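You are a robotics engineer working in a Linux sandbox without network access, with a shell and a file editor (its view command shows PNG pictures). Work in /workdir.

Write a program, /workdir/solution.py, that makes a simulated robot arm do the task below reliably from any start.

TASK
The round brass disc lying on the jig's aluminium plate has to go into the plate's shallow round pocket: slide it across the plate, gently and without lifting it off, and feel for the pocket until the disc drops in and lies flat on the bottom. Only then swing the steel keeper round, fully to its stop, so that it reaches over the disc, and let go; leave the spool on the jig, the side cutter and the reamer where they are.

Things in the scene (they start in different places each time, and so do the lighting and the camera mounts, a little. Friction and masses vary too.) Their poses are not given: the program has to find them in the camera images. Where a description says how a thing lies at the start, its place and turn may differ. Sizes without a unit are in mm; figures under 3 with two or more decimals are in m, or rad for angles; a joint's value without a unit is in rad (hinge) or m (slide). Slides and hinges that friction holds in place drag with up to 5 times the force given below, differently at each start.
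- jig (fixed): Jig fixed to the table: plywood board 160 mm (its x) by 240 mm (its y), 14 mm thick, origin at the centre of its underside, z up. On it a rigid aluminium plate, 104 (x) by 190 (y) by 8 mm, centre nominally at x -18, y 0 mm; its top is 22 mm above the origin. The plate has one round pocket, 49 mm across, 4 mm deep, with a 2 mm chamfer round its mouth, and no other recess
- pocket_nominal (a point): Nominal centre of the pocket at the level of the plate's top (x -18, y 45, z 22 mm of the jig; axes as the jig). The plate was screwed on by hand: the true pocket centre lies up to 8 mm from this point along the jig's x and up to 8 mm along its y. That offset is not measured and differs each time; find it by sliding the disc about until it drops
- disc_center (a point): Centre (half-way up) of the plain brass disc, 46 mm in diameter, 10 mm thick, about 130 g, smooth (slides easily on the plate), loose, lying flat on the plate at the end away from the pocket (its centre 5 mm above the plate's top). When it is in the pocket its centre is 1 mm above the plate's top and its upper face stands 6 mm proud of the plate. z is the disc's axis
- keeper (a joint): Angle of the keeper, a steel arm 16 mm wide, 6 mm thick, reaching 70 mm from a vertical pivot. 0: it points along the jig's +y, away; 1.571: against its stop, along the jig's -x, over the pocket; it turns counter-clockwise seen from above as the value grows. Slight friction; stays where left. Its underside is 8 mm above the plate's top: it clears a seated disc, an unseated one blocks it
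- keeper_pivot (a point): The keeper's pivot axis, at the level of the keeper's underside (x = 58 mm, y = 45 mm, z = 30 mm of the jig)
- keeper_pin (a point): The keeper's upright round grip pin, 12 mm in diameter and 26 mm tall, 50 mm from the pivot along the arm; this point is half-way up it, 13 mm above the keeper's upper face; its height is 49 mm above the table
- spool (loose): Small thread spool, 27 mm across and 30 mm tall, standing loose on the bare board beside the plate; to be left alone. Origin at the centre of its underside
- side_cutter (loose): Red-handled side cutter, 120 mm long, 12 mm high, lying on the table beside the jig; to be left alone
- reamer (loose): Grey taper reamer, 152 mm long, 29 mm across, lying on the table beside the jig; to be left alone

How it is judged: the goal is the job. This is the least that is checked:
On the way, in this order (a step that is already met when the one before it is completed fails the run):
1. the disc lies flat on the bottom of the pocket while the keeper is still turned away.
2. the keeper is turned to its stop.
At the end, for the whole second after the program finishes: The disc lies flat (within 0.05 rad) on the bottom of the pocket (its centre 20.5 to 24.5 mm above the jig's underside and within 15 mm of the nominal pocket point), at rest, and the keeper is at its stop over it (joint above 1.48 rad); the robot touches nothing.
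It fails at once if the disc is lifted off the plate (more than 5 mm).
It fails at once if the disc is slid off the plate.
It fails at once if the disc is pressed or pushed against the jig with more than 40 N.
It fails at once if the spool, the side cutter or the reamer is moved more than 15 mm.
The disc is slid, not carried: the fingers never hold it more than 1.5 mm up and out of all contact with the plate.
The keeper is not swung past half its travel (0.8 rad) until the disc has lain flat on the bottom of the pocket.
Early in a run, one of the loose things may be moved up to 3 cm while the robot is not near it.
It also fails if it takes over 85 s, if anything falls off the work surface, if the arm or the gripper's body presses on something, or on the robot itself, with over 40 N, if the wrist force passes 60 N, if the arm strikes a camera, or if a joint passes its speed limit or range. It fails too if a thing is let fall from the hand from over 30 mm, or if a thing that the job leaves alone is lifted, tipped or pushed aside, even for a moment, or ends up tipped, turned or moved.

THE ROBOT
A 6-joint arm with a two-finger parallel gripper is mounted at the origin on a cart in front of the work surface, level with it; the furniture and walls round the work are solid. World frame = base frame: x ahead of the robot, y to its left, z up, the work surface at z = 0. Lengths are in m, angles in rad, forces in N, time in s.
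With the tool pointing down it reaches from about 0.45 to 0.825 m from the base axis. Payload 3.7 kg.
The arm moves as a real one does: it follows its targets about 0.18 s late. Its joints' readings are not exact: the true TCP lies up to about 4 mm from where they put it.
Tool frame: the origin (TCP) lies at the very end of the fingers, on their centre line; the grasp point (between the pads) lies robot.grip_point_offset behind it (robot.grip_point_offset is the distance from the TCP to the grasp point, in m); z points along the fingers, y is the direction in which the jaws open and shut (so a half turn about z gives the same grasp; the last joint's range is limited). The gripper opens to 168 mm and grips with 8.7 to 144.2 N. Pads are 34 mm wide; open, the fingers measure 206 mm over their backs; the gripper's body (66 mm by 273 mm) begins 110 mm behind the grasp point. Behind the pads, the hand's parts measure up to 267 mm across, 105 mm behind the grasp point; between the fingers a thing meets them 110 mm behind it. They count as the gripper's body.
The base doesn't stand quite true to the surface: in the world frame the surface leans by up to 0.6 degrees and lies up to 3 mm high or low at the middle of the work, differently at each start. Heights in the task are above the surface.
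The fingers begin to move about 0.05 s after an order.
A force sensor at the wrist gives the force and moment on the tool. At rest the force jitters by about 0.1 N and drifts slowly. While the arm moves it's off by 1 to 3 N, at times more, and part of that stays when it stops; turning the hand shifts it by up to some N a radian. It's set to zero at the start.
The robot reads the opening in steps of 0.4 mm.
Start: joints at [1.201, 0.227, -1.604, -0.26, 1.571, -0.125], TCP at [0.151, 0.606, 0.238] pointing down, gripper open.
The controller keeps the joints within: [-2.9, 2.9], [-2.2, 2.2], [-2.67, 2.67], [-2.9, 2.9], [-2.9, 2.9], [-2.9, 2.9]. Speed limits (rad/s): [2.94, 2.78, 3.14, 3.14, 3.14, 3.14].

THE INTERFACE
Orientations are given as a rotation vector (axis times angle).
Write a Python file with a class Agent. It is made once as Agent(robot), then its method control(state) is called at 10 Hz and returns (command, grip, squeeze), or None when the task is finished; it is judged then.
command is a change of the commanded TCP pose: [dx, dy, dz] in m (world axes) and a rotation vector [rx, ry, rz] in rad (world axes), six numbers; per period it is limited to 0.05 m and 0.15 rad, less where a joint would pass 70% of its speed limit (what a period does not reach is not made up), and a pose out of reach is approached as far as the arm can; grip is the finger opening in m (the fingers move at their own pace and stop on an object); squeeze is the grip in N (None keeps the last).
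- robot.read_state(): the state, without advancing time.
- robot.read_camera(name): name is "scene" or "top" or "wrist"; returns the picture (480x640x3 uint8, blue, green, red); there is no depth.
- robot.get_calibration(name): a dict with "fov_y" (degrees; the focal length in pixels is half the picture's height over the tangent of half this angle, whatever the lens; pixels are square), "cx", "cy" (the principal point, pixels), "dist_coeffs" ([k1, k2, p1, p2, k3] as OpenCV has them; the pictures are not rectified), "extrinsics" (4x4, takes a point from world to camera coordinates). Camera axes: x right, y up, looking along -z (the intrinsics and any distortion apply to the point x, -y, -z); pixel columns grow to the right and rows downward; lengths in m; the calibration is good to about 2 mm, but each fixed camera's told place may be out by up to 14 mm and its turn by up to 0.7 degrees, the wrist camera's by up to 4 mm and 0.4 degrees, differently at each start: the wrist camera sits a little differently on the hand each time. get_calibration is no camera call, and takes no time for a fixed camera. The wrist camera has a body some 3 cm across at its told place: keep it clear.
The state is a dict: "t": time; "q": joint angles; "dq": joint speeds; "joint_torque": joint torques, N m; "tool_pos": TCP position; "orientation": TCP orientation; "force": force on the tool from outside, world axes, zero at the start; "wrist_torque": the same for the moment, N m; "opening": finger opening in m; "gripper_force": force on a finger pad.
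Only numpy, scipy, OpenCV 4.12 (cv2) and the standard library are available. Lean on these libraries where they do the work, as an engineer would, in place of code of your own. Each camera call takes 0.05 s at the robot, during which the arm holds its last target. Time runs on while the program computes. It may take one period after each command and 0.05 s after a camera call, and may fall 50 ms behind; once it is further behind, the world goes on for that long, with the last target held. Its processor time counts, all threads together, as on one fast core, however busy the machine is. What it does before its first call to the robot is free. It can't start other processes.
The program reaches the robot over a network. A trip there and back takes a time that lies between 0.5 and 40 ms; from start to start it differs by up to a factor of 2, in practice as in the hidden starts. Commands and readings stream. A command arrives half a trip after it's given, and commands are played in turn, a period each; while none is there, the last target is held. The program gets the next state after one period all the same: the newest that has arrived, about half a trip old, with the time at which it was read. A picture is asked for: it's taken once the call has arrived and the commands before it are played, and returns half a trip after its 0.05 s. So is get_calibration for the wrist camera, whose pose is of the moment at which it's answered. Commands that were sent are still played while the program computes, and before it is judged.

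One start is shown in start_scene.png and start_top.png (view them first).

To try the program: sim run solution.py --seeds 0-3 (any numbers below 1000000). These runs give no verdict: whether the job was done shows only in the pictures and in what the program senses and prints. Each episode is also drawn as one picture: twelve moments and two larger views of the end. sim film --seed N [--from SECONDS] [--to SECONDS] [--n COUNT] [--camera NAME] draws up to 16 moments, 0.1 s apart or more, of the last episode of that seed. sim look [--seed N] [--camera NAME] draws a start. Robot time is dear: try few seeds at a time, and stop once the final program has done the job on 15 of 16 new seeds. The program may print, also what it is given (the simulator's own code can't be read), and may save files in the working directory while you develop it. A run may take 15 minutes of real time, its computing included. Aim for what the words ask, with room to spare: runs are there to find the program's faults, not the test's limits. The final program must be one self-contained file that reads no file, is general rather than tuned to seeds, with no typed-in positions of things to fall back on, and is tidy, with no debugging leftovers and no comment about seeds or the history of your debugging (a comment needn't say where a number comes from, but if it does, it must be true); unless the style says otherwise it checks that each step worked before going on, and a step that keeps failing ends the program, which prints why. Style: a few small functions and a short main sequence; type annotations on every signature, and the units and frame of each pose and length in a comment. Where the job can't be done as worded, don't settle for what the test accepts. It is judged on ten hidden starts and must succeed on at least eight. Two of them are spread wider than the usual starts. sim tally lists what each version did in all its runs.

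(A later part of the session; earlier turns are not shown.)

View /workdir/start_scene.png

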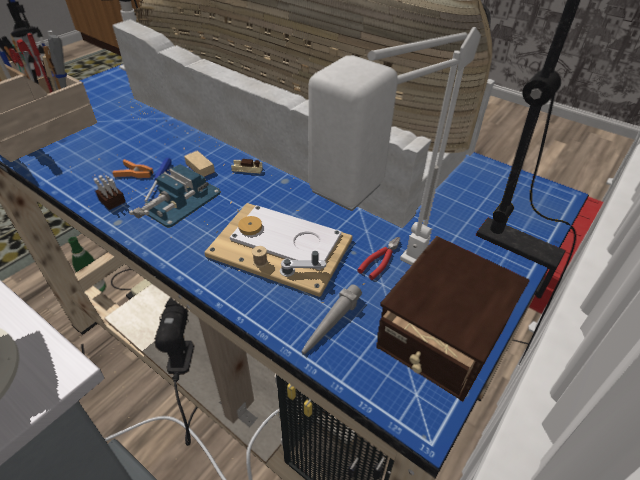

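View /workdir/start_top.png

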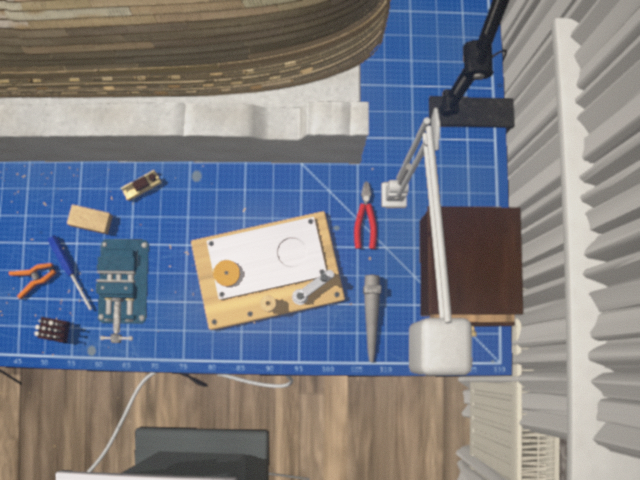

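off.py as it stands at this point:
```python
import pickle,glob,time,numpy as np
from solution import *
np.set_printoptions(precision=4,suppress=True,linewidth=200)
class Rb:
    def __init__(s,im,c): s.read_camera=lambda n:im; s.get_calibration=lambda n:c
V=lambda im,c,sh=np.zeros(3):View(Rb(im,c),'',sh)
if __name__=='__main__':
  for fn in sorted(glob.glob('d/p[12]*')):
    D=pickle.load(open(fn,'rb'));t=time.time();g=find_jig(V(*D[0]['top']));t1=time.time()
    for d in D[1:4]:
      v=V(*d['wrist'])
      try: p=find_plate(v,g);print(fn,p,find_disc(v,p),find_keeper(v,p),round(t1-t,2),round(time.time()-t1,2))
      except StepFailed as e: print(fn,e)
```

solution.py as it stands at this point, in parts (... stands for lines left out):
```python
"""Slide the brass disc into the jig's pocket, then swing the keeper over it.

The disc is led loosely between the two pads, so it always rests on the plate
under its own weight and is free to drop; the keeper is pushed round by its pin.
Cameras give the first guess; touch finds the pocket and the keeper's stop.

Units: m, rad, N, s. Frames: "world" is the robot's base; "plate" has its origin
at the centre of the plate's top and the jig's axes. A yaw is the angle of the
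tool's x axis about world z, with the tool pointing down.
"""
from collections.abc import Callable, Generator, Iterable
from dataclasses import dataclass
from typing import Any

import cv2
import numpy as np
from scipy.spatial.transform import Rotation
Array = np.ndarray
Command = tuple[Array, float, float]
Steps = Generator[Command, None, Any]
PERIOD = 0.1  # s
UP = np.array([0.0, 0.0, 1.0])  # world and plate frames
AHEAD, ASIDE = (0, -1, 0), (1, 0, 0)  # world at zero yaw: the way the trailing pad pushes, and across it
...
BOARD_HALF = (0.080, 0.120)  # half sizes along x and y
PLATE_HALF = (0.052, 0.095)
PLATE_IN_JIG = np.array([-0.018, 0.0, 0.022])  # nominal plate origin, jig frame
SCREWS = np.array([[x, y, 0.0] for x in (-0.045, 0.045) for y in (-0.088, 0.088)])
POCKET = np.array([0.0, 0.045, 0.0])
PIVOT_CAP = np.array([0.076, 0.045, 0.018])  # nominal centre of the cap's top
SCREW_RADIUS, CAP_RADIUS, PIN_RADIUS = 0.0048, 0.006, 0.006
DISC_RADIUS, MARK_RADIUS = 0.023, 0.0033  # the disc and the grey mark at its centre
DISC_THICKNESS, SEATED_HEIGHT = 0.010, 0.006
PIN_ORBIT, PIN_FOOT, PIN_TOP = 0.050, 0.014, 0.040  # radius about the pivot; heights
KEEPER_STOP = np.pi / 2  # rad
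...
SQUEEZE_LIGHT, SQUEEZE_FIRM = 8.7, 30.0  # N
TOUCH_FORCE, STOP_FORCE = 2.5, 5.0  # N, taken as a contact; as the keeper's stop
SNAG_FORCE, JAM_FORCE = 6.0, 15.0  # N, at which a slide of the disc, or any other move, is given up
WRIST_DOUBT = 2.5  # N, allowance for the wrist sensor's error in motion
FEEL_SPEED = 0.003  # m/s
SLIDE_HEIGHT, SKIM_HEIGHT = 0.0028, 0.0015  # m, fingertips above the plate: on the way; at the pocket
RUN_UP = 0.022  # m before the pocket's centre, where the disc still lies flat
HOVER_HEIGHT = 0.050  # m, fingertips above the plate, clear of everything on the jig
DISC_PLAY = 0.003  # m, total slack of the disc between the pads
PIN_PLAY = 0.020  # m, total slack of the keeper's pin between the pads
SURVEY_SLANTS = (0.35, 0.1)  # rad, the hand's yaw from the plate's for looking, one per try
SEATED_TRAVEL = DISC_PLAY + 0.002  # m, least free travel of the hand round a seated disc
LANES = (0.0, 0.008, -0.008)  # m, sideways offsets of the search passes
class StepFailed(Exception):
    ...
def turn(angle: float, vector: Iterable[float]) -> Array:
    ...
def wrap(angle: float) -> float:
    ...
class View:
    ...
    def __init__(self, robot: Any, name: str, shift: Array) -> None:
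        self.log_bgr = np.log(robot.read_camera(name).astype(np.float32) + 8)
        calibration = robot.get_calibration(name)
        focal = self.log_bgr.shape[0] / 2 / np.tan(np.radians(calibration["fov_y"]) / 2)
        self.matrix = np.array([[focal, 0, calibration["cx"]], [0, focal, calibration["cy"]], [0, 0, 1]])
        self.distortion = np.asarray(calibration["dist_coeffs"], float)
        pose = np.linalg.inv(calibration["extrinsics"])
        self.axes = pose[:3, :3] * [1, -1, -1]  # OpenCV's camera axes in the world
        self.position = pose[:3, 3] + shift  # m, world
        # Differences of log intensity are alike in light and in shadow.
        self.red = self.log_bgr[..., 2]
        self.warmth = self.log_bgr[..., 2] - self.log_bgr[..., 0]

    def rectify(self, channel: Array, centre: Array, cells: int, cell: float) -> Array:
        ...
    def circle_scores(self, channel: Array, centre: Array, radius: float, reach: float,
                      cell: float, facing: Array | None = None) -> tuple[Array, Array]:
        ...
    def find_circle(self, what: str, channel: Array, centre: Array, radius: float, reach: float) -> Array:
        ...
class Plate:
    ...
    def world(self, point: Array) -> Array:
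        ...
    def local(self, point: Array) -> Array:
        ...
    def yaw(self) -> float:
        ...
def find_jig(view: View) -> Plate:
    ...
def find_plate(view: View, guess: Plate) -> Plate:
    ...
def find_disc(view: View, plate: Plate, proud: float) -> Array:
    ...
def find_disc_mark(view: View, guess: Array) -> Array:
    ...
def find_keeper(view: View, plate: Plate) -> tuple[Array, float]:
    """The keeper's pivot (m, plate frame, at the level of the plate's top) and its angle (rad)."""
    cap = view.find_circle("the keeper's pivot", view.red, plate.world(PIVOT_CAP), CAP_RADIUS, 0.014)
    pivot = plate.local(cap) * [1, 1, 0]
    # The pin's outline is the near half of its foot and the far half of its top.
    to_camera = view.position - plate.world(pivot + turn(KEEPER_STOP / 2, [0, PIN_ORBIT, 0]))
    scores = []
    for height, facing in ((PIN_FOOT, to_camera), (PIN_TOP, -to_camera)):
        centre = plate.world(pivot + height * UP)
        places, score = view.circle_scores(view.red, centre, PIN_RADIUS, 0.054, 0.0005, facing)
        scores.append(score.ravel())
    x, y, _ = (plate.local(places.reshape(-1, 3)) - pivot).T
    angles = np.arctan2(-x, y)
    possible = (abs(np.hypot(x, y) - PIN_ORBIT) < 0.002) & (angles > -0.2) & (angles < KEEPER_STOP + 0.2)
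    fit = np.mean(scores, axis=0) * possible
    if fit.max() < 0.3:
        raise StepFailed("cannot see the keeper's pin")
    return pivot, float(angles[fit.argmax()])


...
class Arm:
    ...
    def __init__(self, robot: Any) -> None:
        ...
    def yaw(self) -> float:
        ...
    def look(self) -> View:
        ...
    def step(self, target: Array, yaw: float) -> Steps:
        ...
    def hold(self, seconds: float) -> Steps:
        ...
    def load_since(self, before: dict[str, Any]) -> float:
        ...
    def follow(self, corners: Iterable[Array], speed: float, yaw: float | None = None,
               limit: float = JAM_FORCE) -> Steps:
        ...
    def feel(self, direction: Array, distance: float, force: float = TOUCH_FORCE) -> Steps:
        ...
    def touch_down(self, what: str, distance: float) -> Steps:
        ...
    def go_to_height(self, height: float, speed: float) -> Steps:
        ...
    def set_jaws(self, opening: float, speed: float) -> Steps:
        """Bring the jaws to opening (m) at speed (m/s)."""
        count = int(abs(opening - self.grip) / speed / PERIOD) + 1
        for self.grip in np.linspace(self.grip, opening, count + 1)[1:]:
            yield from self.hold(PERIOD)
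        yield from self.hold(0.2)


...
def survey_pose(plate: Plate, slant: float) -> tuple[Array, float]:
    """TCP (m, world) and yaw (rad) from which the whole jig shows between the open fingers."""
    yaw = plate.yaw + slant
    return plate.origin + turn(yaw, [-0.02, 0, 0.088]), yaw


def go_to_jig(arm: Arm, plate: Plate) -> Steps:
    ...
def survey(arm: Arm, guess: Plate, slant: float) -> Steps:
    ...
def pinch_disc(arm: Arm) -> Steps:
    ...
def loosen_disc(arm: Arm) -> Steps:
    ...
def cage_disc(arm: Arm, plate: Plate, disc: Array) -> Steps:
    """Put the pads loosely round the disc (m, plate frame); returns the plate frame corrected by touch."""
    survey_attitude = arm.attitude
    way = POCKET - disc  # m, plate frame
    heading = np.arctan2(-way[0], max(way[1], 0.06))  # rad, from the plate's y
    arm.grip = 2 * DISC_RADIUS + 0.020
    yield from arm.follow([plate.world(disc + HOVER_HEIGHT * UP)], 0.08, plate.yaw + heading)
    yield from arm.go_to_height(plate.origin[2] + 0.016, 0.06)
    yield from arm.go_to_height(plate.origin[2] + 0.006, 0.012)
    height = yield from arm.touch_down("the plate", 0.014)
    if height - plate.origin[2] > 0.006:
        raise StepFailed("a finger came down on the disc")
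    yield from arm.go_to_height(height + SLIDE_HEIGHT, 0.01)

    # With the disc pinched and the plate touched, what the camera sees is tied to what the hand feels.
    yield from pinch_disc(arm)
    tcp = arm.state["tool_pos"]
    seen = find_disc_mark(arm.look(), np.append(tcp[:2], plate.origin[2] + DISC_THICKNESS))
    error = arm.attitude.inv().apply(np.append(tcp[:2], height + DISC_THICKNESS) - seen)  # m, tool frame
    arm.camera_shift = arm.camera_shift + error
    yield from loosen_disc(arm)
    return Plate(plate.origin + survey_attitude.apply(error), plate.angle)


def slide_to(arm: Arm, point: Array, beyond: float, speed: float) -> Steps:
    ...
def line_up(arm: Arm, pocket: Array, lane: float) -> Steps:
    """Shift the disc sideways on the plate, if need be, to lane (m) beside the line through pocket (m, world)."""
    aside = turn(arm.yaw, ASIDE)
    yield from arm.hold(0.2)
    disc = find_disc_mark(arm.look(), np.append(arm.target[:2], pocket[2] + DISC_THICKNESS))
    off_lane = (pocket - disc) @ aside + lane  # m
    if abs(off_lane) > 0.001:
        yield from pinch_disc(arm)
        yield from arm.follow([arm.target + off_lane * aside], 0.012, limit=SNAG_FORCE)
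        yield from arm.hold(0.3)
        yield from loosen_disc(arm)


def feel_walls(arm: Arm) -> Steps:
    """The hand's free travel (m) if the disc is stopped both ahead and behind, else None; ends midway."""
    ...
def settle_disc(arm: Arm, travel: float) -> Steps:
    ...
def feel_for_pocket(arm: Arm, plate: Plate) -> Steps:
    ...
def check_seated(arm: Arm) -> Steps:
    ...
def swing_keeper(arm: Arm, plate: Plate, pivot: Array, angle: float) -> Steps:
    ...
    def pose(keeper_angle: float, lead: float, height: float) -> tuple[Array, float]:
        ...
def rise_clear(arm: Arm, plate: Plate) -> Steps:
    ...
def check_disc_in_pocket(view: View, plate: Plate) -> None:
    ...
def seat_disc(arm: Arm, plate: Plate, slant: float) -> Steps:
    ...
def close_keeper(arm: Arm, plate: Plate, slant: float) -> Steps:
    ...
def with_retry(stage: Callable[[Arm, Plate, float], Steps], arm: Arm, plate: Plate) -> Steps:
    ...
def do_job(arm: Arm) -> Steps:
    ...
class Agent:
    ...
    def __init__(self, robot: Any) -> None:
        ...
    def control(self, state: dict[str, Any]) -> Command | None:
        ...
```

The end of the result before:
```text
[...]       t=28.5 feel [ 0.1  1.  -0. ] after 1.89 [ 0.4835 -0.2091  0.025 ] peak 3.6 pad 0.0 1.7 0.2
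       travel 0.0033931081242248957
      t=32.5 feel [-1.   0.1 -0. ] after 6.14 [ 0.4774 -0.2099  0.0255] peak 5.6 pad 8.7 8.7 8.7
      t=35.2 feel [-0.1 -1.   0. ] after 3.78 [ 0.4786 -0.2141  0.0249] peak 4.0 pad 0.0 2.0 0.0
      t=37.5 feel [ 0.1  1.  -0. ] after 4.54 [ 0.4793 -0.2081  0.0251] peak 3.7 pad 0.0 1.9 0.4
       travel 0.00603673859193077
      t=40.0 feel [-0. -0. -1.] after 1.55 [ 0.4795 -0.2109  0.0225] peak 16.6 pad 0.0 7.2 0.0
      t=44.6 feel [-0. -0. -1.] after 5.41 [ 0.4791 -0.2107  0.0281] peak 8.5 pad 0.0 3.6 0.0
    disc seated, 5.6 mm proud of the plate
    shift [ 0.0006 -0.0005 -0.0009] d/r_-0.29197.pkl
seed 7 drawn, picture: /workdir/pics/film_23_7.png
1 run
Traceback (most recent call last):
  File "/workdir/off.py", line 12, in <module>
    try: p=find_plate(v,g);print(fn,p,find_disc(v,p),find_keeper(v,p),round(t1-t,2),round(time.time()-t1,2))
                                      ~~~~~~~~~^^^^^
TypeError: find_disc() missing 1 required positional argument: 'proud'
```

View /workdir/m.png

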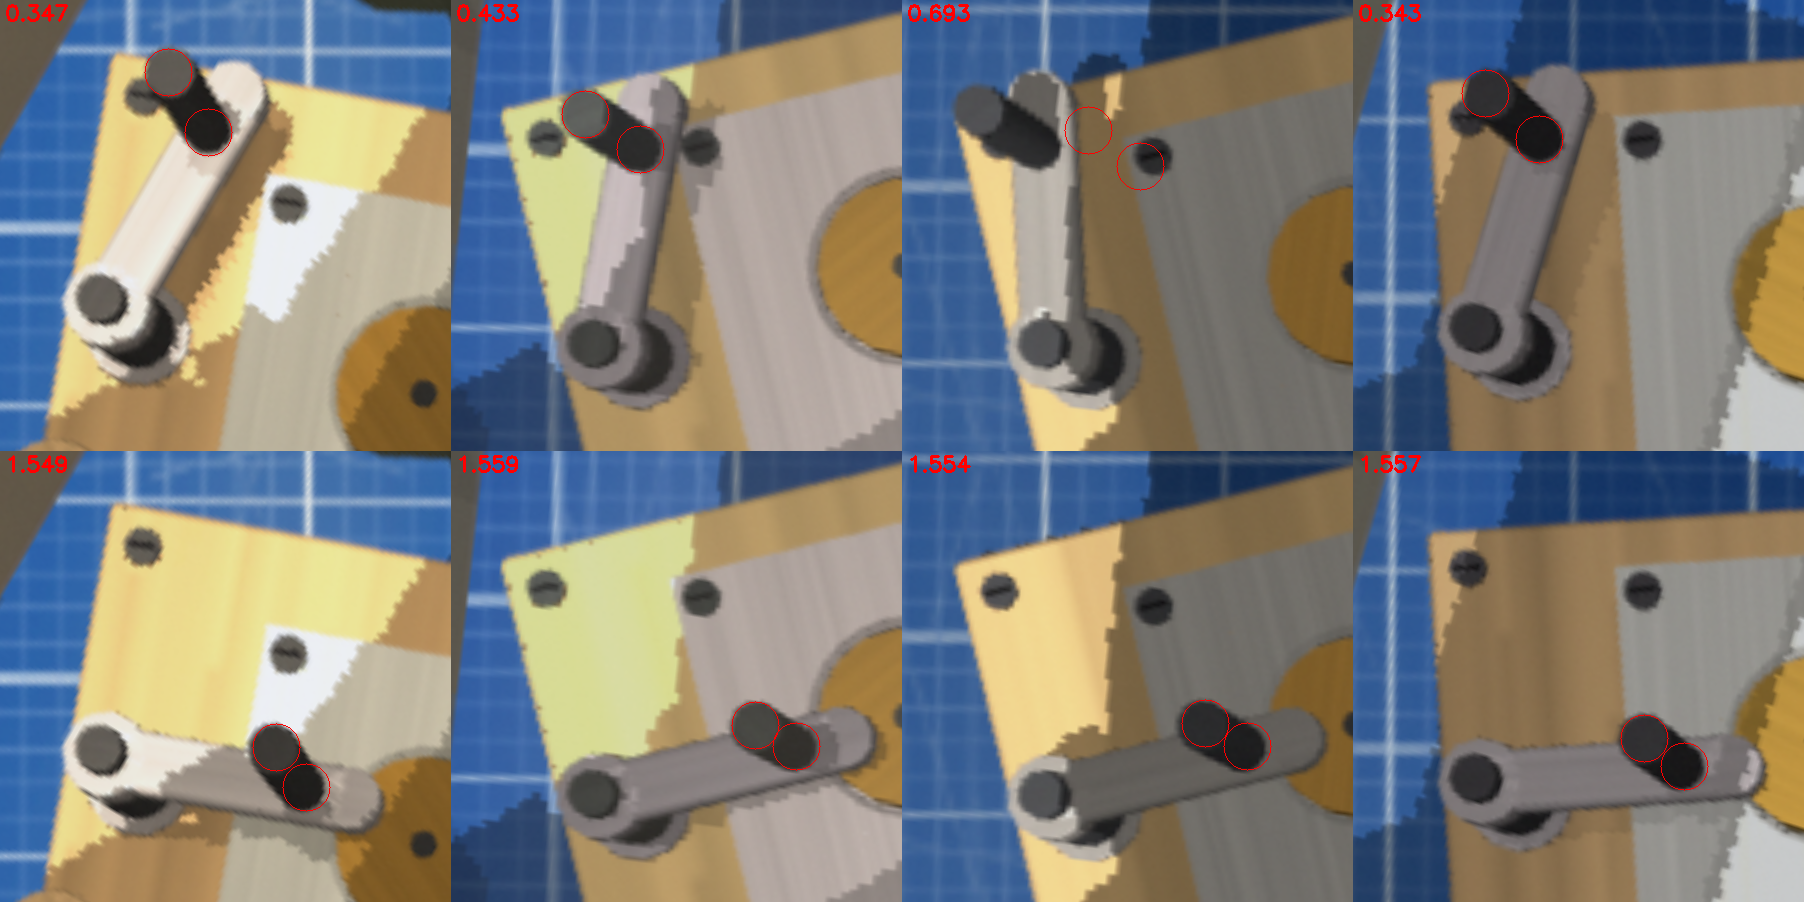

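```bash
cd /workdir; cat > ev.py <<'E'
from off import *
views=[]
for fn in sorted(glob.glob('d/p2*')):
    D=pickle.load(open(fn,'rb'));views.append((find_jig(V(*D[0]['top'])),V(*D[1]['wrist'])))
for fn in sorted(glob.glob('d/r_*')):
    L=pickle.load(open(fn,'rb'));g=find_jig(V(*L['views'][0][1:]))
    for i in (1,-2,-1):
        if i==-2 and len(L['st'])<470 or '29197' in fn and i==-2: continue
        views.append((g,V(*L['views'][i][1:])))
for g,v in views:
    try: plate=find_plate(v,g)
    except StepFailed as e: print(e);continue
    cap=v.find_circle('',v.red,plate.world(PIVOT_CAP),CAP_RADIUS,.014);pivot=plate.local(cap)*[1,1,0]
    tc=v.position-plate.world(pivot+turn(.78,[0,.05,0]));val=v.log_bgr.max(2)
    S=lambda ch,h,f:v.circle_scores(ch,plate.world(pivot+h*UP),PIN_RADIUS,.054,.0005,f)
    P=S(val,.014,tc)[0];x,y,_=(plate.local(P.reshape(-1,3))-pivot).T;A=np.arctan2(-x,y)
    ok=(abs(np.hypot(x,y)-.05)<.002)&(A>-.2)&(A<1.77);s=lambda *a:S(*a)[1].ravel()
    ft,tp=s(val,.014,tc),s(val,.04,-tc);sd=turn(np.pi/2,tc)
    mids=[s(val,h,None) for h in (.020,.027,.034)]
    o=''
    for f in ((ft+tp)/2,(ft+tp+mids[1])/3,(2*ft+tp+mids[0]+mids[1])/5,(ft+tp+sum(mids))/5):
        f=f*ok;i=f.argmax();o+=f'  | {A[i]:.3f} {f[i]:.2f} {f[abs(A-A[i])>.2].max():.2f}'
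    print(o)
E
python3 ev.py
```

```text
  | 0.388 0.66 0.32  | 0.379 0.65 0.21  | 0.379 0.74 0.20  | 0.391 0.65 0.16
  | 0.425 0.74 0.37  | 0.425 0.66 0.26  | 0.423 0.72 0.26  | 0.435 0.64 0.23
  | 0.315 0.94 0.36  | 0.315 0.78 0.22  | 0.315 0.77 0.27  | 0.315 0.68 0.20
  | 0.173 0.91 0.35  | 0.173 0.80 0.20  | 0.173 0.79 0.25  | 0.173 0.70 0.25
  | 0.362 0.79 0.24  | 0.362 0.70 0.25  | 0.362 0.77 0.22  | 0.362 0.68 0.25
  | 0.171 0.93 0.44  | 0.171 0.81 0.25  | 0.171 0.76 0.25  | 0.171 0.66 0.21
  | 0.172 0.92 0.50  | 0.172 0.78 0.31  | 0.172 0.76 0.36  | 0.172 0.66 0.25
  | 1.554 0.96 0.32  | 1.554 0.78 0.30  | 1.564 0.79 0.34  | 1.564 0.70 0.31
  | 0.421 0.89 0.31  | 0.423 0.75 0.26  | 0.423 0.77 0.33  | 0.423 0.69 0.28
  | 1.559 0.94 0.30  | 1.559 0.77 0.20  | 1.559 0.77 0.21  | 1.559 0.69 0.21
  | 0.338 0.82 0.52  | 0.346 0.70 0.41  | 0.346 0.75 0.31  | 0.346 0.63 0.39
  | 1.549 0.97 0.41  | 1.549 0.79 0.24  | 1.559 0.81 0.35  | 1.559 0.73 0.20
  | 0.214 0.95 0.54  | 0.215 0.81 0.31  | 0.215 0.78 0.26  | 0.225 0.69 0.22
  | 0.215 0.95 0.53  | 0.215 0.82 0.30  | 0.215 0.79 0.26  | 0.215 0.69 0.23
  | 0.350 0.84 0.32  | 0.352 0.70 0.31  | 0.350 0.74 0.22  | 0.359 0.61 0.31
  | 1.557 0.97 0.18  | 1.557 0.79 0.17  | 1.557 0.81 0.16  | 1.557 0.72 0.13
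```

```bash
cd /workdir; python3 - <<'E'
s=open('solution.py').read()
def rep(a,b):
    global s
    assert s.count(a)==1,a
    s=s.replace(a,b)
rep("self.red = self.log_bgr[..., 2]","self.brightness = self.log_bgr.max(axis=2)")
s=s.replace("view.red","view.brightness").replace("self.log_bgr","log_bgr")
rep("# The pin's outline is the near half of its foot and the far half of its top.","# The pin shows as the near half of its foot, a dark middle and the far half of its top.")
rep("((PIN_FOOT, to_camera), (PIN_TOP, -to_camera))","((PIN_FOOT, to_camera), ((PIN_FOOT + PIN_TOP) / 2, None), (PIN_TOP, -to_camera))")
rep("fit.max() < 0.3:","fit.max() < 0.45:")
rep('''        for self.grip in np.linspace(self.grip, opening, count + 1)[1:]:
''','''        for grip in np.linspace(self.grip, opening, count + 1)[1:]:
            self.grip = grip
''')
rep('''    yield from arm.go_to_height(plate.origin[2] + 0.016, 0.06)
    yield from arm.go_to_height(plate.origin[2] + 0.006, 0.012)
    height = yield from arm.touch_down("the plate", 0.014)
''','''    yield from arm.hold(0.3)
    top = find_disc_mark(arm.look(), plate.world(disc + DISC_THICKNESS * UP))  # is it still there?
    yield from arm.follow([top + 0.006 * UP], 0.05)
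    yield from arm.follow([top - 0.003 * UP], 0.009, limit=SNAG_FORCE)
    height = yield from arm.touch_down("the plate", 0.015)
''')
rep('''    return plate.origin + turn(yaw, [-0.02, 0, 0.088]), yaw''','''    return plate.origin + turn(yaw, [-0.020, 0, 0.088]), yaw  # m: a little behind the plate's centre, and above''')
rep("Units: m, rad, N, s. Frames:","Units, also of bare numbers: m, m/s, rad, N, s.\nFrames:")
rep('''"world" is the robot's base; "plate" has its origin
at the centre of the plate's top and the jig's axes. A yaw is the angle of the
tool's x axis about world z, with the tool pointing down.''','''"world" is the robot's base; "plate" has its origin at the centre of the
plate's top and the jig's axes. A yaw is the angle of the tool's x axis about
world z, with the tool pointing down.''')
open('solution.py','w').write(s)
E
cat solution.py; awk 'length>120' solution.py; cat solution.py devtail.py > dev.py; sim run dev.py --seeds 100-103 | grep -vE 'find_jig|find_plate|mark|drawn|printed'
```

```text
"""Slide the brass disc into the jig's pocket, then swing the keeper over it.

The disc is led loosely between the two pads, so it always rests on the plate
under its own weight and is free to drop; the keeper is pushed round by its pin.
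Cameras give the first guess; touch finds the pocket and the keeper's stop.

Units, also of bare numbers: m, m/s, rad, N, s.
Frames: "world" is the robot's base; "plate" has its origin at the centre of the
plate's top and the jig's axes. A yaw is the angle of the tool's x axis about
world z, with the tool pointing down.
"""
from collections.abc import Callable, Generator, Iterable
from dataclasses import dataclass
from typing import Any

import cv2
import numpy as np
from scipy.spatial.transform import Rotation

Array = np.ndarray
Command = tuple[Array, float, float]
Steps = Generator[Command, None, Any]

PERIOD = 0.1  # s
UP = np.array([0.0, 0.0, 1.0])  # world and plate frames
AHEAD, ASIDE = (0, -1, 0), (1, 0, 0)  # world at zero yaw: the way the trailing pad pushes, and across it

# The jig's own dimensions (m; plate frame unless said otherwise).
BOARD_HALF = (0.080, 0.120)  # half sizes along x and y
PLATE_HALF = (0.052, 0.095)
PLATE_IN_JIG = np.array([-0.018, 0.0, 0.022])  # nominal plate origin, jig frame
SCREWS = np.array([[x, y, 0.0] for x in (-0.045, 0.045) for y in (-0.088, 0.088)])
POCKET = np.array([0.0, 0.045, 0.0])
PIVOT_CAP = np.array([0.076, 0.045, 0.018])  # nominal centre of the cap's top
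SCREW_RADIUS, CAP_RADIUS, PIN_RADIUS = 0.0048, 0.006, 0.006
DISC_RADIUS, MARK_RADIUS = 0.023, 0.0033  # the disc and the grey mark at its centre
DISC_THICKNESS, SEATED_HEIGHT = 0.010, 0.006
PIN_ORBIT, PIN_FOOT, PIN_TOP = 0.050, 0.014, 0.040  # radius about the pivot; heights
KEEPER_STOP = np.pi / 2  # rad

# How the hand works.
SQUEEZE_LIGHT, SQUEEZE_FIRM = 8.7, 30.0  # N
TOUCH_FORCE, STOP_FORCE = 2.5, 5.0  # N, taken as a contact; as the keeper's stop
SNAG_FORCE, JAM_FORCE = 6.0, 15.0  # N, at which a slide of the disc, or any other move, is given up
WRIST_DOUBT = 2.5  # N, allowance for the wrist sensor's error in motion
FEEL_SPEED = 0.003  # m/s
SLIDE_HEIGHT, SKIM_HEIGHT = 0.0028, 0.0015  # m, fingertips above the plate: on the way; at the pocket
RUN_UP = 0.022  # m before the pocket's centre, where the disc still lies flat
HOVER_HEIGHT = 0.050  # m, fingertips above the plate, clear of everything on the jig
DISC_PLAY = 0.003  # m, total slack of the disc between the pads
PIN_PLAY = 0.020  # m, total slack of the keeper's pin between the pads
SURVEY_SLANTS = (0.35, 0.1)  # rad, the hand's yaw from the plate's for looking, one per try
SEATED_TRAVEL = DISC_PLAY + 0.002  # m, least free travel of the hand round a seated disc
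LANES = (0.0, 0.008, -0.008)  # m, sideways offsets of the search passes


class StepFailed(Exception):
    """A step's check did not pass; the message says why."""


def turn(angle: float, vector: Iterable[float]) -> Array:
    """The 3-vector(s) turned by angle (rad) about z."""
    return Rotation.from_euler("z", angle).apply(vector)


def wrap(angle: float) -> float:
    """The same angle (rad) within +-pi."""
    return (angle + np.pi) % (2 * np.pi) - np.pi


# ------------------------------------------------------------------ vision


class View:
    """One picture and its calibration; shift (m, world) corrects the camera's place."""

    def __init__(self, robot: Any, name: str, shift: Array) -> None:
        log_bgr = np.log(robot.read_camera(name).astype(np.float32) + 8)
        calibration = robot.get_calibration(name)
        focal = log_bgr.shape[0] / 2 / np.tan(np.radians(calibration["fov_y"]) / 2)
        self.matrix = np.array([[focal, 0, calibration["cx"]], [0, focal, calibration["cy"]], [0, 0, 1]])
        self.distortion = np.asarray(calibration["dist_coeffs"], float)
        pose = np.linalg.inv(calibration["extrinsics"])
        self.axes = pose[:3, :3] * [1, -1, -1]  # OpenCV's camera axes in the world
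        self.position = pose[:3, 3] + shift  # m, world
        # Differences of log intensity are alike in light and in shadow.
        self.brightness = log_bgr.max(axis=2)
        self.warmth = log_bgr[..., 2] - log_bgr[..., 0]

    def rectify(self, channel: Array, centre: Array, cells: int, cell: float) -> Array:
        """The level plane through centre (m, world), +-cells of size cell (m); columns are world x."""
        corner = centre - [cells * cell, cells * cell, 0] - self.position
        grid_to_ray = self.axes.T @ np.column_stack([[cell, 0, 0], [0, cell, 0], corner])
        maps = cv2.initUndistortRectifyMap(self.matrix, self.distortion, np.linalg.inv(grid_to_ray),
                                           np.eye(3), (2 * cells + 1,) * 2, cv2.CV_32FC1)
        return cv2.remap(channel, *maps, cv2.INTER_LINEAR)

    def circle_scores(self, channel: Array, centre: Array, radius: float, reach: float,
                      cell: float, facing: Array | None = None) -> tuple[Array, Array]:
        """Places (m, world) within +-reach of centre, and how well (-1..1) a dark level circle fits each.

        Radius, reach and cell are in m. With facing (world), only that half of the outline counts.
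        """
        cells, gap = int(reach / cell), 0.001
        middle = cells + int((radius + gap) / cell) + 2
        patch = self.rectify(channel, centre, middle, cell)
        scores = np.zeros((2 * cells + 1,) * 2, np.float32)
        angles = np.linspace(0, 2 * np.pi, 24, endpoint=False)
        if facing is not None:
            angles = np.arctan2(facing[1], facing[0]) + np.linspace(-np.pi / 2, np.pi / 2, 13)
        for ray in np.column_stack([np.cos(angles), np.sin(angles)]) / cell:
            outer, inner = (cv2.getRectSubPix(patch, scores.shape, tuple(middle + r * ray))
                            for r in (radius + gap, radius - gap))
            scores += np.tanh((outer - inner) / 0.25) / len(angles)
        rows, columns = np.indices(scores.shape) - cells
        places = centre + cell * np.stack([columns, rows, 0 * rows], axis=-1)
        return places, cv2.GaussianBlur(scores, (0, 0), 0.0004 / cell)

    def find_circle(self, what: str, channel: Array, centre: Array, radius: float, reach: float) -> Array:
        """Centre (m, world) of the best dark circle within +-reach (m) of centre."""
        places, scores = self.circle_scores(channel, centre, radius, reach, max(0.0002, reach / 100))
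        if scores.max() < 0.45:
            raise StepFailed(f"cannot see {what}")
        return places.reshape(-1, 3)[scores.argmax()]


@dataclass
class Plate:
    """The plate frame: origin (m) and angle about z (rad) in the world."""

    origin: Array
    angle: float

    def world(self, point: Array) -> Array:
        """Plate frame to world (m)."""
        return self.origin + turn(self.angle, point)

    def local(self, point: Array) -> Array:
        """World to plate frame (m)."""
        return turn(-self.angle, point - self.origin)

    @property
    def yaw(self) -> float:
        """The tool's yaw (rad) whose jaws open along the plate, the camera on the side away from the keeper."""
        return wrap(self.angle - np.pi)


def find_jig(view: View) -> Plate:
    """Rough plate frame from the top camera: a grey plate on warm wood on the blue mat."""
    cell, cells = 0.004, 110  # m per cell; half size of the searched area
    centre = view.position + view.axes[:, 2] * (PLATE_IN_JIG[2] - view.position[2]) / view.axes[2, 2]
    warmth = view.rectify(cv2.blur(view.warmth, (3, 3)), centre, cells, cell).clip(-0.4, 0.4) / 0.4
    rows, columns = (np.indices((81, 81)) - 40) * cell
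    fits = []
    for angle in np.radians(np.arange(0, 360, 4)):
        x = columns * np.cos(angle) + rows * np.sin(angle)
        y = rows * np.cos(angle) - columns * np.sin(angle)
        model = np.where((abs(x) < BOARD_HALF[0]) & (abs(y) < BOARD_HALF[1]), 1.0, -1.0)
        model[(abs(x - PLATE_IN_JIG[0]) < PLATE_HALF[0]) & (abs(y) < PLATE_HALF[1])] = 0
        used = (abs(x) < BOARD_HALF[0] + 0.02) & (abs(y) < BOARD_HALF[1] + 0.02)
        model = (model - model[used].mean()) * used
        scores = cv2.filter2D(warmth, -1, model / abs(model).sum(), borderType=cv2.BORDER_CONSTANT)
        _, score, _, place = cv2.minMaxLoc(scores)
        fits.append((score, angle, place))
    score, angle, (column, row) = max(fits)
    if score < 0.5:
        raise StepFailed("cannot see the jig")
    offset = [(column - cells) * cell, (row - cells) * cell, 0]
    return Plate(centre + offset + turn(angle, PLATE_IN_JIG * [1, 1, 0]), angle)


def find_plate(view: View, guess: Plate) -> Plate:
    """Plate frame from its corner screws (three will do); their spacing gives its height."""
    model, seen = [], []
    for screw in SCREWS:
        places, scores = view.circle_scores(view.brightness, guess.world(screw), SCREW_RADIUS, 0.045, 0.0005)
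        for place in places[(scores > 0.6) & (scores == cv2.dilate(scores, np.ones((15, 15))))]:
            model.append(screw[:2])
            seen.append(place[:2])
    if len(seen) < 3:
        raise StepFailed("cannot see the plate's screws")
    fit, inliers = cv2.estimateAffinePartial2D(np.array(model), np.array(seen), ransacReprojThreshold=0.0015,
                                               confidence=0.999999)
    if fit is None or inliers.sum() < 3:
        raise StepFailed("the screws seen do not fit the plate")
    scale, angle = np.hypot(fit[0, 0], fit[1, 0]), np.arctan2(fit[1, 0], fit[0, 0])
    if abs(scale - 1) > 0.05 or abs(wrap(angle - guess.angle)) > 0.15:
        raise StepFailed("the two cameras disagree about the plate")
    return Plate(view.position + (np.append(fit[:, 2], guess.origin[2]) - view.position) / scale, angle)


def find_disc(view: View, plate: Plate, proud: float) -> Array:
    """The centre (m, plate frame, at z = 0) of the disc, whose top stands proud (m) of the plate."""
    top = view.find_circle("the disc", -view.warmth, plate.world(proud * UP), DISC_RADIUS, 0.085)
    return plate.local(top) * [1, 1, 0]


def find_disc_mark(view: View, guess: Array) -> Array:
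    """The mark at the centre of the disc's top (m, world), at the level of guess (m, world) and near it."""
    return view.find_circle("the disc's centre", view.warmth, guess, MARK_RADIUS, 0.012)


def find_keeper(view: View, plate: Plate) -> tuple[Array, float]:
    """The keeper's pivot (m, plate frame, at the level of the plate's top) and its angle (rad)."""
    cap = view.find_circle("the keeper's pivot", view.brightness, plate.world(PIVOT_CAP), CAP_RADIUS, 0.014)
    pivot = plate.local(cap) * [1, 1, 0]
    # The pin shows as the near half of its foot, a dark middle and the far half of its top.
    to_camera = view.position - plate.world(pivot + turn(KEEPER_STOP / 2, [0, PIN_ORBIT, 0]))
    scores = []
    for height, facing in ((PIN_FOOT, to_camera), ((PIN_FOOT + PIN_TOP) / 2, None), (PIN_TOP, -to_camera)):
        centre = plate.world(pivot + height * UP)
        places, score = view.circle_scores(view.brightness, centre, PIN_RADIUS, 0.054, 0.0005, facing)
        scores.append(score.ravel())
    x, y, _ = (plate.local(places.reshape(-1, 3)) - pivot).T
    angles = np.arctan2(-x, y)
    possible = (abs(np.hypot(x, y) - PIN_ORBIT) < 0.002) & (angles > -0.2) & (angles < KEEPER_STOP + 0.2)
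    fit = np.mean(scores, axis=0) * possible
    if fit.max() < 0.45:
        raise StepFailed("cannot see the keeper's pin")
    return pivot, float(angles[fit.argmax()])


# ------------------------------------------------------------------ motion


class Arm:
    """The commanded pose and the moves on it; each move yields one command per period."""

    def __init__(self, robot: Any) -> None:
        self.robot = robot
        self.state = robot.read_state()
        self.target = np.array(self.state["tool_pos"])  # m, world
        self.attitude = Rotation.from_rotvec(self.state["orientation"])  # tool to world
        self.grip, self.squeeze = self.state["opening"], SQUEEZE_FIRM  # m, N
        self.camera_shift = np.zeros(3)  # m, tool frame: correction to the wrist camera's told place

    @property
    def yaw(self) -> float:
        """The commanded yaw (rad)."""
        x_axis = self.attitude.apply([1, 0, 0])
        return np.arctan2(x_axis[1], x_axis[0])

    def look(self) -> View:
        """A picture from the wrist camera."""
        return View(self.robot, "wrist", self.attitude.apply(self.camera_shift))

    def step(self, target: Array, yaw: float) -> Steps:
        """Command the TCP to target (m, world) and yaw (rad) for one period."""
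        attitude = Rotation.from_euler("xz", [np.pi, yaw])
        change = np.append(target - self.target, (attitude * self.attitude.inv()).as_rotvec())
        self.target, self.attitude = np.array(target), attitude
        yield change, self.grip, self.squeeze

    def hold(self, seconds: float) -> Steps:
        """Stay put for seconds."""
        for _ in range(round(seconds / PERIOD)):
            yield from self.step(self.target, self.yaw)

    def load_since(self, before: dict[str, Any]) -> float:
        """Contact force (N) gained since the state before; the pad sensor shows half of a one-sided push."""
        on_pads = 2 * (self.state["gripper_force"] - before["gripper_force"])
        return max(on_pads, np.linalg.norm(self.state["force"] - before["force"]) - WRIST_DOUBT)

    def follow(self, corners: Iterable[Array], speed: float, yaw: float | None = None,
               limit: float = JAM_FORCE) -> Steps:
        """Ease through corners (m, world) at a mean speed (m/s) and to yaw (rad); gives up at limit (N)."""
        path = np.array([self.target, *corners])
        lengths = np.append(0, np.linalg.norm(np.diff(path, axis=0), axis=1).cumsum())
        first_yaw, before = self.yaw, self.state
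        swing = 0.0 if yaw is None else wrap(yaw - first_yaw)
        count = int(np.ceil(max(lengths[-1] / speed, abs(swing) / 0.7, 0.3) / PERIOD))
        for share in (1 - np.cos(np.pi * np.arange(1, count + 1) / count)) / 2:
            point = np.array([np.interp(share * lengths[-1], lengths, axis) for axis in path.T])
            yield from self.step(point, first_yaw + share * swing)
            if self.load_since(before) > limit:
                yield from self.step(self.state["tool_pos"], self.yaw)
                raise StepFailed("the hand met something unexpected")

    def feel(self, direction: Array, distance: float, force: float = TOUCH_FORCE) -> Steps:
        """Creep up to distance (m) along direction (unit, world) until force (N) is met, then ease off.

        Returns the TCP (m, world) at the contact, or None if there was none.
        """
        yield from self.hold(0.3)
        before = self.state
        for _ in range(round(distance / FEEL_SPEED / PERIOD)):
            yield from self.step(self.target + direction * FEEL_SPEED * PERIOD, self.yaw)
            if self.load_since(before) > force:
                contact = np.array(self.state["tool_pos"])
                retreat = (self.target - contact) @ direction + 0.0015
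< truncated lines 291-345 >
    """Close lightly on the disc, which centres it between the jaws."""
    arm.squeeze = SQUEEZE_LIGHT
    yield from arm.set_jaws(2 * DISC_RADIUS - 0.005, 0.025)
    if abs(arm.state["opening"] - 2 * DISC_RADIUS) > 0.002:
        raise StepFailed("the disc is not between the fingers")


def loosen_disc(arm: Arm) -> Steps:
    """Open from the pinch just enough to leave the disc free."""
    yield from arm.set_jaws(arm.state["opening"] + DISC_PLAY, 0.1)
    arm.squeeze = SQUEEZE_FIRM


def cage_disc(arm: Arm, plate: Plate, disc: Array) -> Steps:
    """Put the pads loosely round the disc (m, plate frame); returns the plate frame corrected by touch."""
    survey_attitude = arm.attitude
    way = POCKET - disc  # m, plate frame
    heading = np.arctan2(-way[0], max(way[1], 0.06))  # rad, from the plate's y
    arm.grip = 2 * DISC_RADIUS + 0.020
    yield from arm.follow([plate.world(disc + HOVER_HEIGHT * UP)], 0.08, plate.yaw + heading)
    yield from arm.hold(0.3)
    top = find_disc_mark(arm.look(), plate.world(disc + DISC_THICKNESS * UP))  # is it still there?
    yield from arm.follow([top + 0.006 * UP], 0.05)
    yield from arm.follow([top - 0.003 * UP], 0.009, limit=SNAG_FORCE)
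    height = yield from arm.touch_down("the plate", 0.015)
    if height - plate.origin[2] > 0.006:
        raise StepFailed("a finger came down on the disc")
    yield from arm.go_to_height(height + SLIDE_HEIGHT, 0.01)

    # With the disc pinched and the plate touched, what the camera sees is tied to what the hand feels.
    yield from pinch_disc(arm)
    tcp = arm.state["tool_pos"]
    seen = find_disc_mark(arm.look(), np.append(tcp[:2], plate.origin[2] + DISC_THICKNESS))
    error = arm.attitude.inv().apply(np.append(tcp[:2], height + DISC_THICKNESS) - seen)  # m, tool frame
    arm.camera_shift = arm.camera_shift + error
    yield from loosen_disc(arm)
    return Plate(plate.origin + survey_attitude.apply(error), plate.angle)


def slide_to(arm: Arm, point: Array, beyond: float, speed: float) -> Steps:
    """Slide the disc along the jaws' axis at speed (m/s) until the TCP is beyond (m) past point (m, world)."""
    ahead = turn(arm.yaw, AHEAD)
    yield from arm.follow([arm.target + ((point - arm.target) @ ahead + beyond) * ahead], speed, limit=SNAG_FORCE)


def line_up(arm: Arm, pocket: Array, lane: float) -> Steps:
    """Shift the disc sideways on the plate, if need be, to lane (m) beside the line through pocket (m, world)."""
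    aside = turn(arm.yaw, ASIDE)
    yield from arm.hold(0.2)
    disc = find_disc_mark(arm.look(), np.append(arm.target[:2], pocket[2] + DISC_THICKNESS))
    off_lane = (pocket - disc) @ aside + lane  # m
    if abs(off_lane) > 0.001:
        yield from pinch_disc(arm)
        yield from arm.follow([arm.target + off_lane * aside], 0.012, limit=SNAG_FORCE)
        yield from arm.hold(0.3)
        yield from loosen_disc(arm)


def feel_walls(arm: Arm) -> Steps:
    """The hand's free travel (m) if the disc is stopped both ahead and behind, else None; ends midway."""
    ahead = turn(arm.yaw, AHEAD)
    front = yield from arm.feel(ahead, 0.012)
    back = None if front is None else (yield from arm.feel(-ahead, 0.010))
    if back is None:
        return None
    yield from arm.follow([np.append((front + back)[:2] / 2, arm.target[2])], 0.01)
    return (front - back) @ ahead


def settle_disc(arm: Arm, travel: float) -> Steps:
    """Too little free travel (m) means the disc hangs on one side of the rim: ease it sideways until it drops."""
    for side, distance in ((1, 0.006), (-1, 0.012)):  # distances in m
        if travel >= SEATED_TRAVEL:
            return
        yield from pinch_disc(arm)
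        yield from arm.feel(side * turn(arm.yaw, ASIDE), distance)
        yield from loosen_disc(arm)
        start = arm.target
        travel = yield from feel_walls(arm)
        if travel is None:
            travel = 0.0
            yield from slide_to(arm, start, 0.0, 0.012)


def feel_for_pocket(arm: Arm, plate: Plate) -> Steps:
    """Slide the caged disc over the pocket, lane by lane, until it has dropped between the walls."""
    pocket = plate.world(POCKET)
    already_there = np.linalg.norm((pocket - arm.target)[:2]) < RUN_UP / 2
    if not already_there:
        yield from slide_to(arm, pocket, -RUN_UP, 0.03)
    height = yield from arm.touch_down("the plate near the pocket", 0.007)
    yield from arm.go_to_height(height + SKIM_HEIGHT, 0.01)
    travel = (yield from feel_walls(arm)) if already_there else None
    for lane in LANES:
        if travel is None:
            yield from slide_to(arm, pocket, -RUN_UP, 0.014)
            yield from line_up(arm, pocket, lane)
            yield from slide_to(arm, pocket, -0.002, 0.012)
            travel = yield from feel_walls(arm)
    if travel is None:
        raise StepFailed("the disc did not drop into the pocket")
    yield from settle_disc(arm, travel)


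def check_seated(arm: Arm) -> Steps:
    """Let go of the disc and gauge its top against the plate round it."""
    yield from arm.set_jaws(2 * DISC_RADIUS + 0.009, 0.04)
    plate_height = yield from arm.touch_down("the plate round the pocket", 0.008)
    yield from arm.go_to_height(plate_height + 0.014, 0.03)
    yield from arm.set_jaws(0.004, 0.1)
    yield from arm.go_to_height(plate_height + DISC_THICKNESS + 0.001, 0.02)
    proud = (yield from arm.touch_down("the disc's top", 0.010)) - plate_height  # m
    if abs(proud - SEATED_HEIGHT) > 0.001:
        raise StepFailed(f"the disc stands {proud * 1000:.1f} mm proud of the plate, so it is not seated")
    print(f"disc seated, {proud * 1000:.1f} mm proud of the plate")


def swing_keeper(arm: Arm, plate: Plate, pivot: Array, angle: float) -> Steps:
    """Push the keeper from angle (rad) round pivot (m, plate frame) until its stop is felt, and let go."""

    def pose(keeper_angle: float, lead: float, height: float) -> tuple[Array, float]:
        """TCP (m, world) lead (m) ahead of the pin and height (m) over the plate; yaw (rad) square to its path."""
        tcp = plate.world(pivot + turn(keeper_angle, [-lead, PIN_ORBIT, height]))
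        return tcp, plate.yaw + keeper_angle - KEEPER_STOP

    height, lead = PIN_FOOT + 0.012, PIN_PLAY / 2  # m
    arm.grip = 2 * PIN_RADIUS + PIN_PLAY
    above, yaw = pose(angle, 0, HOVER_HEIGHT)
    yield from arm.go_to_height(above[2], 0.08)
    yield from arm.follow([above], 0.08, yaw)
    yield from arm.go_to_height(plate.origin[2] + height, 0.025)
    yield from arm.follow([pose(angle, lead, height)[0]], 0.012)
    last = max(angle, KEEPER_STOP - 0.12)  # rad, from where the stop is felt for
    arc = [pose(a, lead, height) for a in np.linspace(angle, last, 30)]
    yield from arm.follow([tcp for tcp, _ in arc[1:]], 0.018, arc[-1][1])
    onward = turn(plate.angle, [0, -1, 0])  # unit, world
    if (yield from arm.feel(onward, 0.016, STOP_FORCE)) is None:
        raise StepFailed("did not feel the keeper's stop")
    yield from arm.follow([arm.target - lead * onward], 0.03)


def rise_clear(arm: Arm, plate: Plate) -> Steps:
    """Lift the fingertips straight up, above everything on the jig."""
    yield from arm.go_to_height(max(arm.target[2], plate.origin[2] + HOVER_HEIGHT), 0.06)


def check_disc_in_pocket(view: View, plate: Plate) -> None:
    """The disc must be seen concentric with the pocket."""
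    if np.linalg.norm(find_disc(view, plate, SEATED_HEIGHT) - POCKET) > 0.006:
        raise StepFailed("the disc is not seen in the pocket")


def seat_disc(arm: Arm, plate: Plate, slant: float) -> Steps:
    """Bring the disc into the pocket and make sure that it lies on the bottom."""
    view, plate = yield from survey(arm, plate, slant)
    plate = yield from cage_disc(arm, plate, find_disc(view, plate, DISC_THICKNESS))
    yield from feel_for_pocket(arm, plate)
    yield from check_seated(arm)
    yield from rise_clear(arm, plate)
    return plate


def close_keeper(arm: Arm, plate: Plate, slant: float) -> Steps:
    """Swing the keeper over the seated disc and make sure that it stays at its stop."""
    view, plate = yield from survey(arm, plate, slant)
    check_disc_in_pocket(view, plate)
    yield from swing_keeper(arm, plate, *find_keeper(view, plate))
    yield from rise_clear(arm, plate)
    view, plate = yield from survey(arm, plate, slant)
    _, angle = find_keeper(view, plate)
    if angle < KEEPER_STOP - 0.06:
        raise StepFailed(f"the keeper stands at {angle:.2f} rad, short of its stop")
    print(f"keeper at its stop, seen at {angle:.2f} rad")
    return plate


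def with_retry(stage: Callable[[Arm, Plate, float], Steps], arm: Arm, plate: Plate) -> Steps:
    """Run a stage, again from another viewpoint if it fails; returns its plate frame."""
    for slant in SURVEY_SLANTS:
        try:
            return (yield from stage(arm, plate, slant))
        except StepFailed as failure:
            print(f"{stage.__name__}: {failure}")
            yield from arm.set_jaws(min(arm.state["opening"] + 0.010, 0.168), 0.05)
            yield from rise_clear(arm, plate)
    raise StepFailed(f"{stage.__name__} keeps failing")


def do_job(arm: Arm) -> Steps:
    """The main sequence."""
    plate = find_jig(View(arm.robot, "top", np.zeros(3)))
    yield from go_to_jig(arm, plate)
    plate = yield from with_retry(seat_disc, arm, plate)
    yield from with_retry(close_keeper, arm, plate)


class Agent:
    """Plays the job's commands, one per period."""

    def __init__(self, robot: Any) -> None:
        self.arm = Arm(robot)
        self.steps = do_job(self.arm)

    def control(self, state: dict[str, Any]) -> Command | None:
        """The next command, or None when the job is done or given up."""
        self.arm.state = state
        try:
            return next(self.steps, None)
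        except StepFailed as failure:
            print(f"giving up: {failure}")
            return None
seed 100: ran (50.61 s, 0.15 s of it while the program computed)
  peaks (forces smoothed over 0.04 s; joint_speed as a share of its limit): {'wrist_N': 15.45, 'joint_speed': 0.31}
       find_disc [ 0.0087 -0.0532  0.    ]
      t=12.3 feel [-0. -0. -1.] after 7.81 [ 0.5384 -0.1488  0.0198] peak 12.9 pad 0.0 5.5 0.0
      t=18.9 feel [-0. -0. -1.] after 2.58 [ 0.5245 -0.2242  0.02  ] peak 16.3 pad 0.3 7.1 0.0
      t=23.9 feel [-0.18 -0.98  0.  ] after 4.25 [ 0.5198 -0.2481  0.022 ] peak 3.8 pad 0.1 2.2 0.0
      t=26.4 feel [ 0.18  0.98 -0.  ] after 4.75 [ 0.521  -0.2419  0.0222] peak 4.4 pad 0.0 2.2 0.1
       travel 0.006249717254966857
      t=28.7 feel [-0. -0. -1.] after 1.42 [ 0.5207 -0.245   0.0201] peak 10.2 pad 0.0 4.2 0.0
      t=33.1 feel [-0. -0. -1.] after 5.17 [ 0.5205 -0.2449  0.0259] peak 8.1 pad 0.0 3.5 0.0
    disc seated, 5.8 mm proud of the plate
       find_disc [-0.0006  0.0431  0.    ]
       find_keeper (array([0.0724, 0.043 , 0.    ]), 0.2526318261689844)
      t=47.1 feel [0.27 0.96 0.  ] after 7.39 [ 0.503  -0.2272  0.0467] peak 8.8 pad 1.1 4.3 0.4
       find_keeper (array([0.0726, 0.043 , 0.    ]), 1.556552648380534)
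    keeper at its stop, seen at 1.56 rad
    shift [-0.0001 -0.0008  0.0008] d/r_-0.31924.pkl
seed 101: ran (49.08 s, 0.2 s of it while the program computed)
  peaks (forces smoothed over 0.04 s; joint_speed as a share of its limit): {'wrist_N': 11.35, 'joint_speed': 0.3}
       find_disc [-0.0048 -0.0346  0.    ]
      t=12.2 feel [-0. -0. -1.] after 8.25 [ 0.5745 -0.1741  0.0182] peak 12.4 pad 0.0 5.2 0.0
      t=18.3 feel [-0. -0. -1.] after 2.57 [ 0.575  -0.2314  0.0184] peak 12.2 pad 0.2 5.3 0.0
      t=23.5 feel [ 0. -1.  0.] after 4.46 [ 0.5746 -0.256   0.0203] peak 4.3 pad 0.1 2.0 0.0
      t=25.9 feel [-0.  1. -0.] after 4.69 [ 0.5745 -0.2498  0.0205] peak 3.8 pad 0.0 1.9 0.4
       travel 0.006186369954961625
      t=28.2 feel [-0. -0. -1.] after 1.39 [ 0.575  -0.2526  0.0185] peak 7.1 pad 0.0 3.2 0.0
      t=32.6 feel [-0. -0. -1.] after 5.07 [ 0.5748 -0.2526  0.0244] peak 6.9 pad 0.0 3.1 0.0
    disc seated, 5.9 mm proud of the plate
       find_disc [-0.0015  0.0427  0.    ]
       find_keeper (array([0.075 , 0.0515, 0.    ]), 0.37797244715789075)
      t=45.6 feel [-0.06  1.    0.  ] after 6.4 [ 0.5502 -0.2513  0.0452] peak 10.1 pad 0.4 3.9 0.4
       find_keeper (array([0.075 , 0.0517, 0.    ]), 1.5490572508236873)
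    keeper at its stop, seen at 1.55 rad
    shift [ 0.     -0.0016  0.0012] d/r_-0.30043.pkl
seed 102: ran (47.92 s, 0.23 s of it while the program computed)
  peaks (forces smoothed over 0.04 s; joint_speed as a share of its limit): {'wrist_N': 16.91, 'joint_speed': 0.3}
       find_disc [-0.0013 -0.0566  0.    ]
      t=10.2 feel [-0. -0. -1.] after 3.19 [ 0.523  -0.1047  0.0193] peak 16.0 pad 0.0 7.0 0.0
      t=16.9 feel [-0. -0. -1.] after 2.63 [ 0.5133 -0.1821  0.0195] peak 18.6 pad 0.2 7.8 0.0
      t=22.4 feel [-0.12 -0.99  0.  ] after 5.42 [ 0.51   -0.2074  0.0215] peak 4.1 pad 0.2 2.1 0.0
      t=24.9 feel [ 0.12  0.99 -0.  ] after 4.77 [ 0.5108 -0.2012  0.0217] peak 5.1 pad 0.0 2.2 0.1
       travel 0.006266342801640907
      t=27.2 feel [-0. -0. -1.] after 1.61 [ 0.5108 -0.2043  0.0194] peak 13.6 pad 0.0 5.8 0.0
      t=31.8 feel [-0. -0. -1.] after 5.31 [ 0.5106 -0.2043  0.0251] peak 10.5 pad 0.0 4.8 0.0
    disc seated, 5.7 mm proud of the plate
       find_disc [-0.0005  0.0427  0.    ]
       find_keeper (array([0.0707, 0.0438, 0.    ]), 0.40178693282793354)
      t=44.4 feel [0.11 0.99 0.  ] after 5.4 [ 0.4923 -0.1914  0.0458] peak 9.2 pad 0.6 3.8 0.1
       find_keeper (array([0.0703, 0.0438, 0.    ]), 1.5516888898539203)
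    keeper at its stop, seen at 1.55 rad
    shift [-0.0001 -0.001  -0.0038] d/r_-0.23404.pkl
seed 103: ran (50.78 s, 0.17 s of it while the program computed)
  peaks (forces smoothed over 0.04 s; joint_speed as a share of its limit): {'wrist_N': 12.21, 'joint_speed': 0.31}
       find_disc [ 0.0087 -0.0742  0.    ]
      t=11.5 feel [-0. -0. -1.] after 7.08 [ 0.5442 -0.1247  0.0177] peak 11.1 pad 0.0 4.7 0.0
      t=18.7 feel [-0. -0. -1.] after 2.28 [ 0.572  -0.2161  0.0182] peak 12.6 pad 0.1 5.7 0.0
      t=23.9 feel [ 0.29 -0.96  0.  ] after 4.49 [ 0.5788 -0.2396  0.0202] peak 4.5 pad 0.0 1.8 0.0
      t=26.4 feel [-0.29  0.96 -0.  ] after 4.73 [ 0.5768 -0.2337  0.0205] peak 4.1 pad 0.0 2.1 0.2
       travel 0.006225019678772301
      t=28.8 feel [-0. -0. -1.] after 1.49 [ 0.5784 -0.2364  0.0182] peak 11.9 pad 0.0 5.2 0.0
      t=33.2 feel [-0. -0. -1.] after 5.17 [ 0.578  -0.2364  0.0241] peak 5.1 pad 0.0 2.6 0.0
    disc seated, 5.8 mm proud of the plate
       find_disc [0.0001 0.0435 0.    ]
       find_keeper (array([0.0757, 0.0371, 0.    ]), 0.12511026629492544)
      t=47.3 feel [-0.22  0.98  0.  ] after 6.79 [ 0.5503 -0.2241  0.0447] peak 10.1 pad 0.9 4.4 0.8
       find_keeper (array([0.0757, 0.0371, 0.    ]), 1.557611258121671)
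    keeper at its stop, seen at 1.56 rad
    shift [ 0.     -0.0029  0.0001] d/r_-0.26721.pkl
4 run
```

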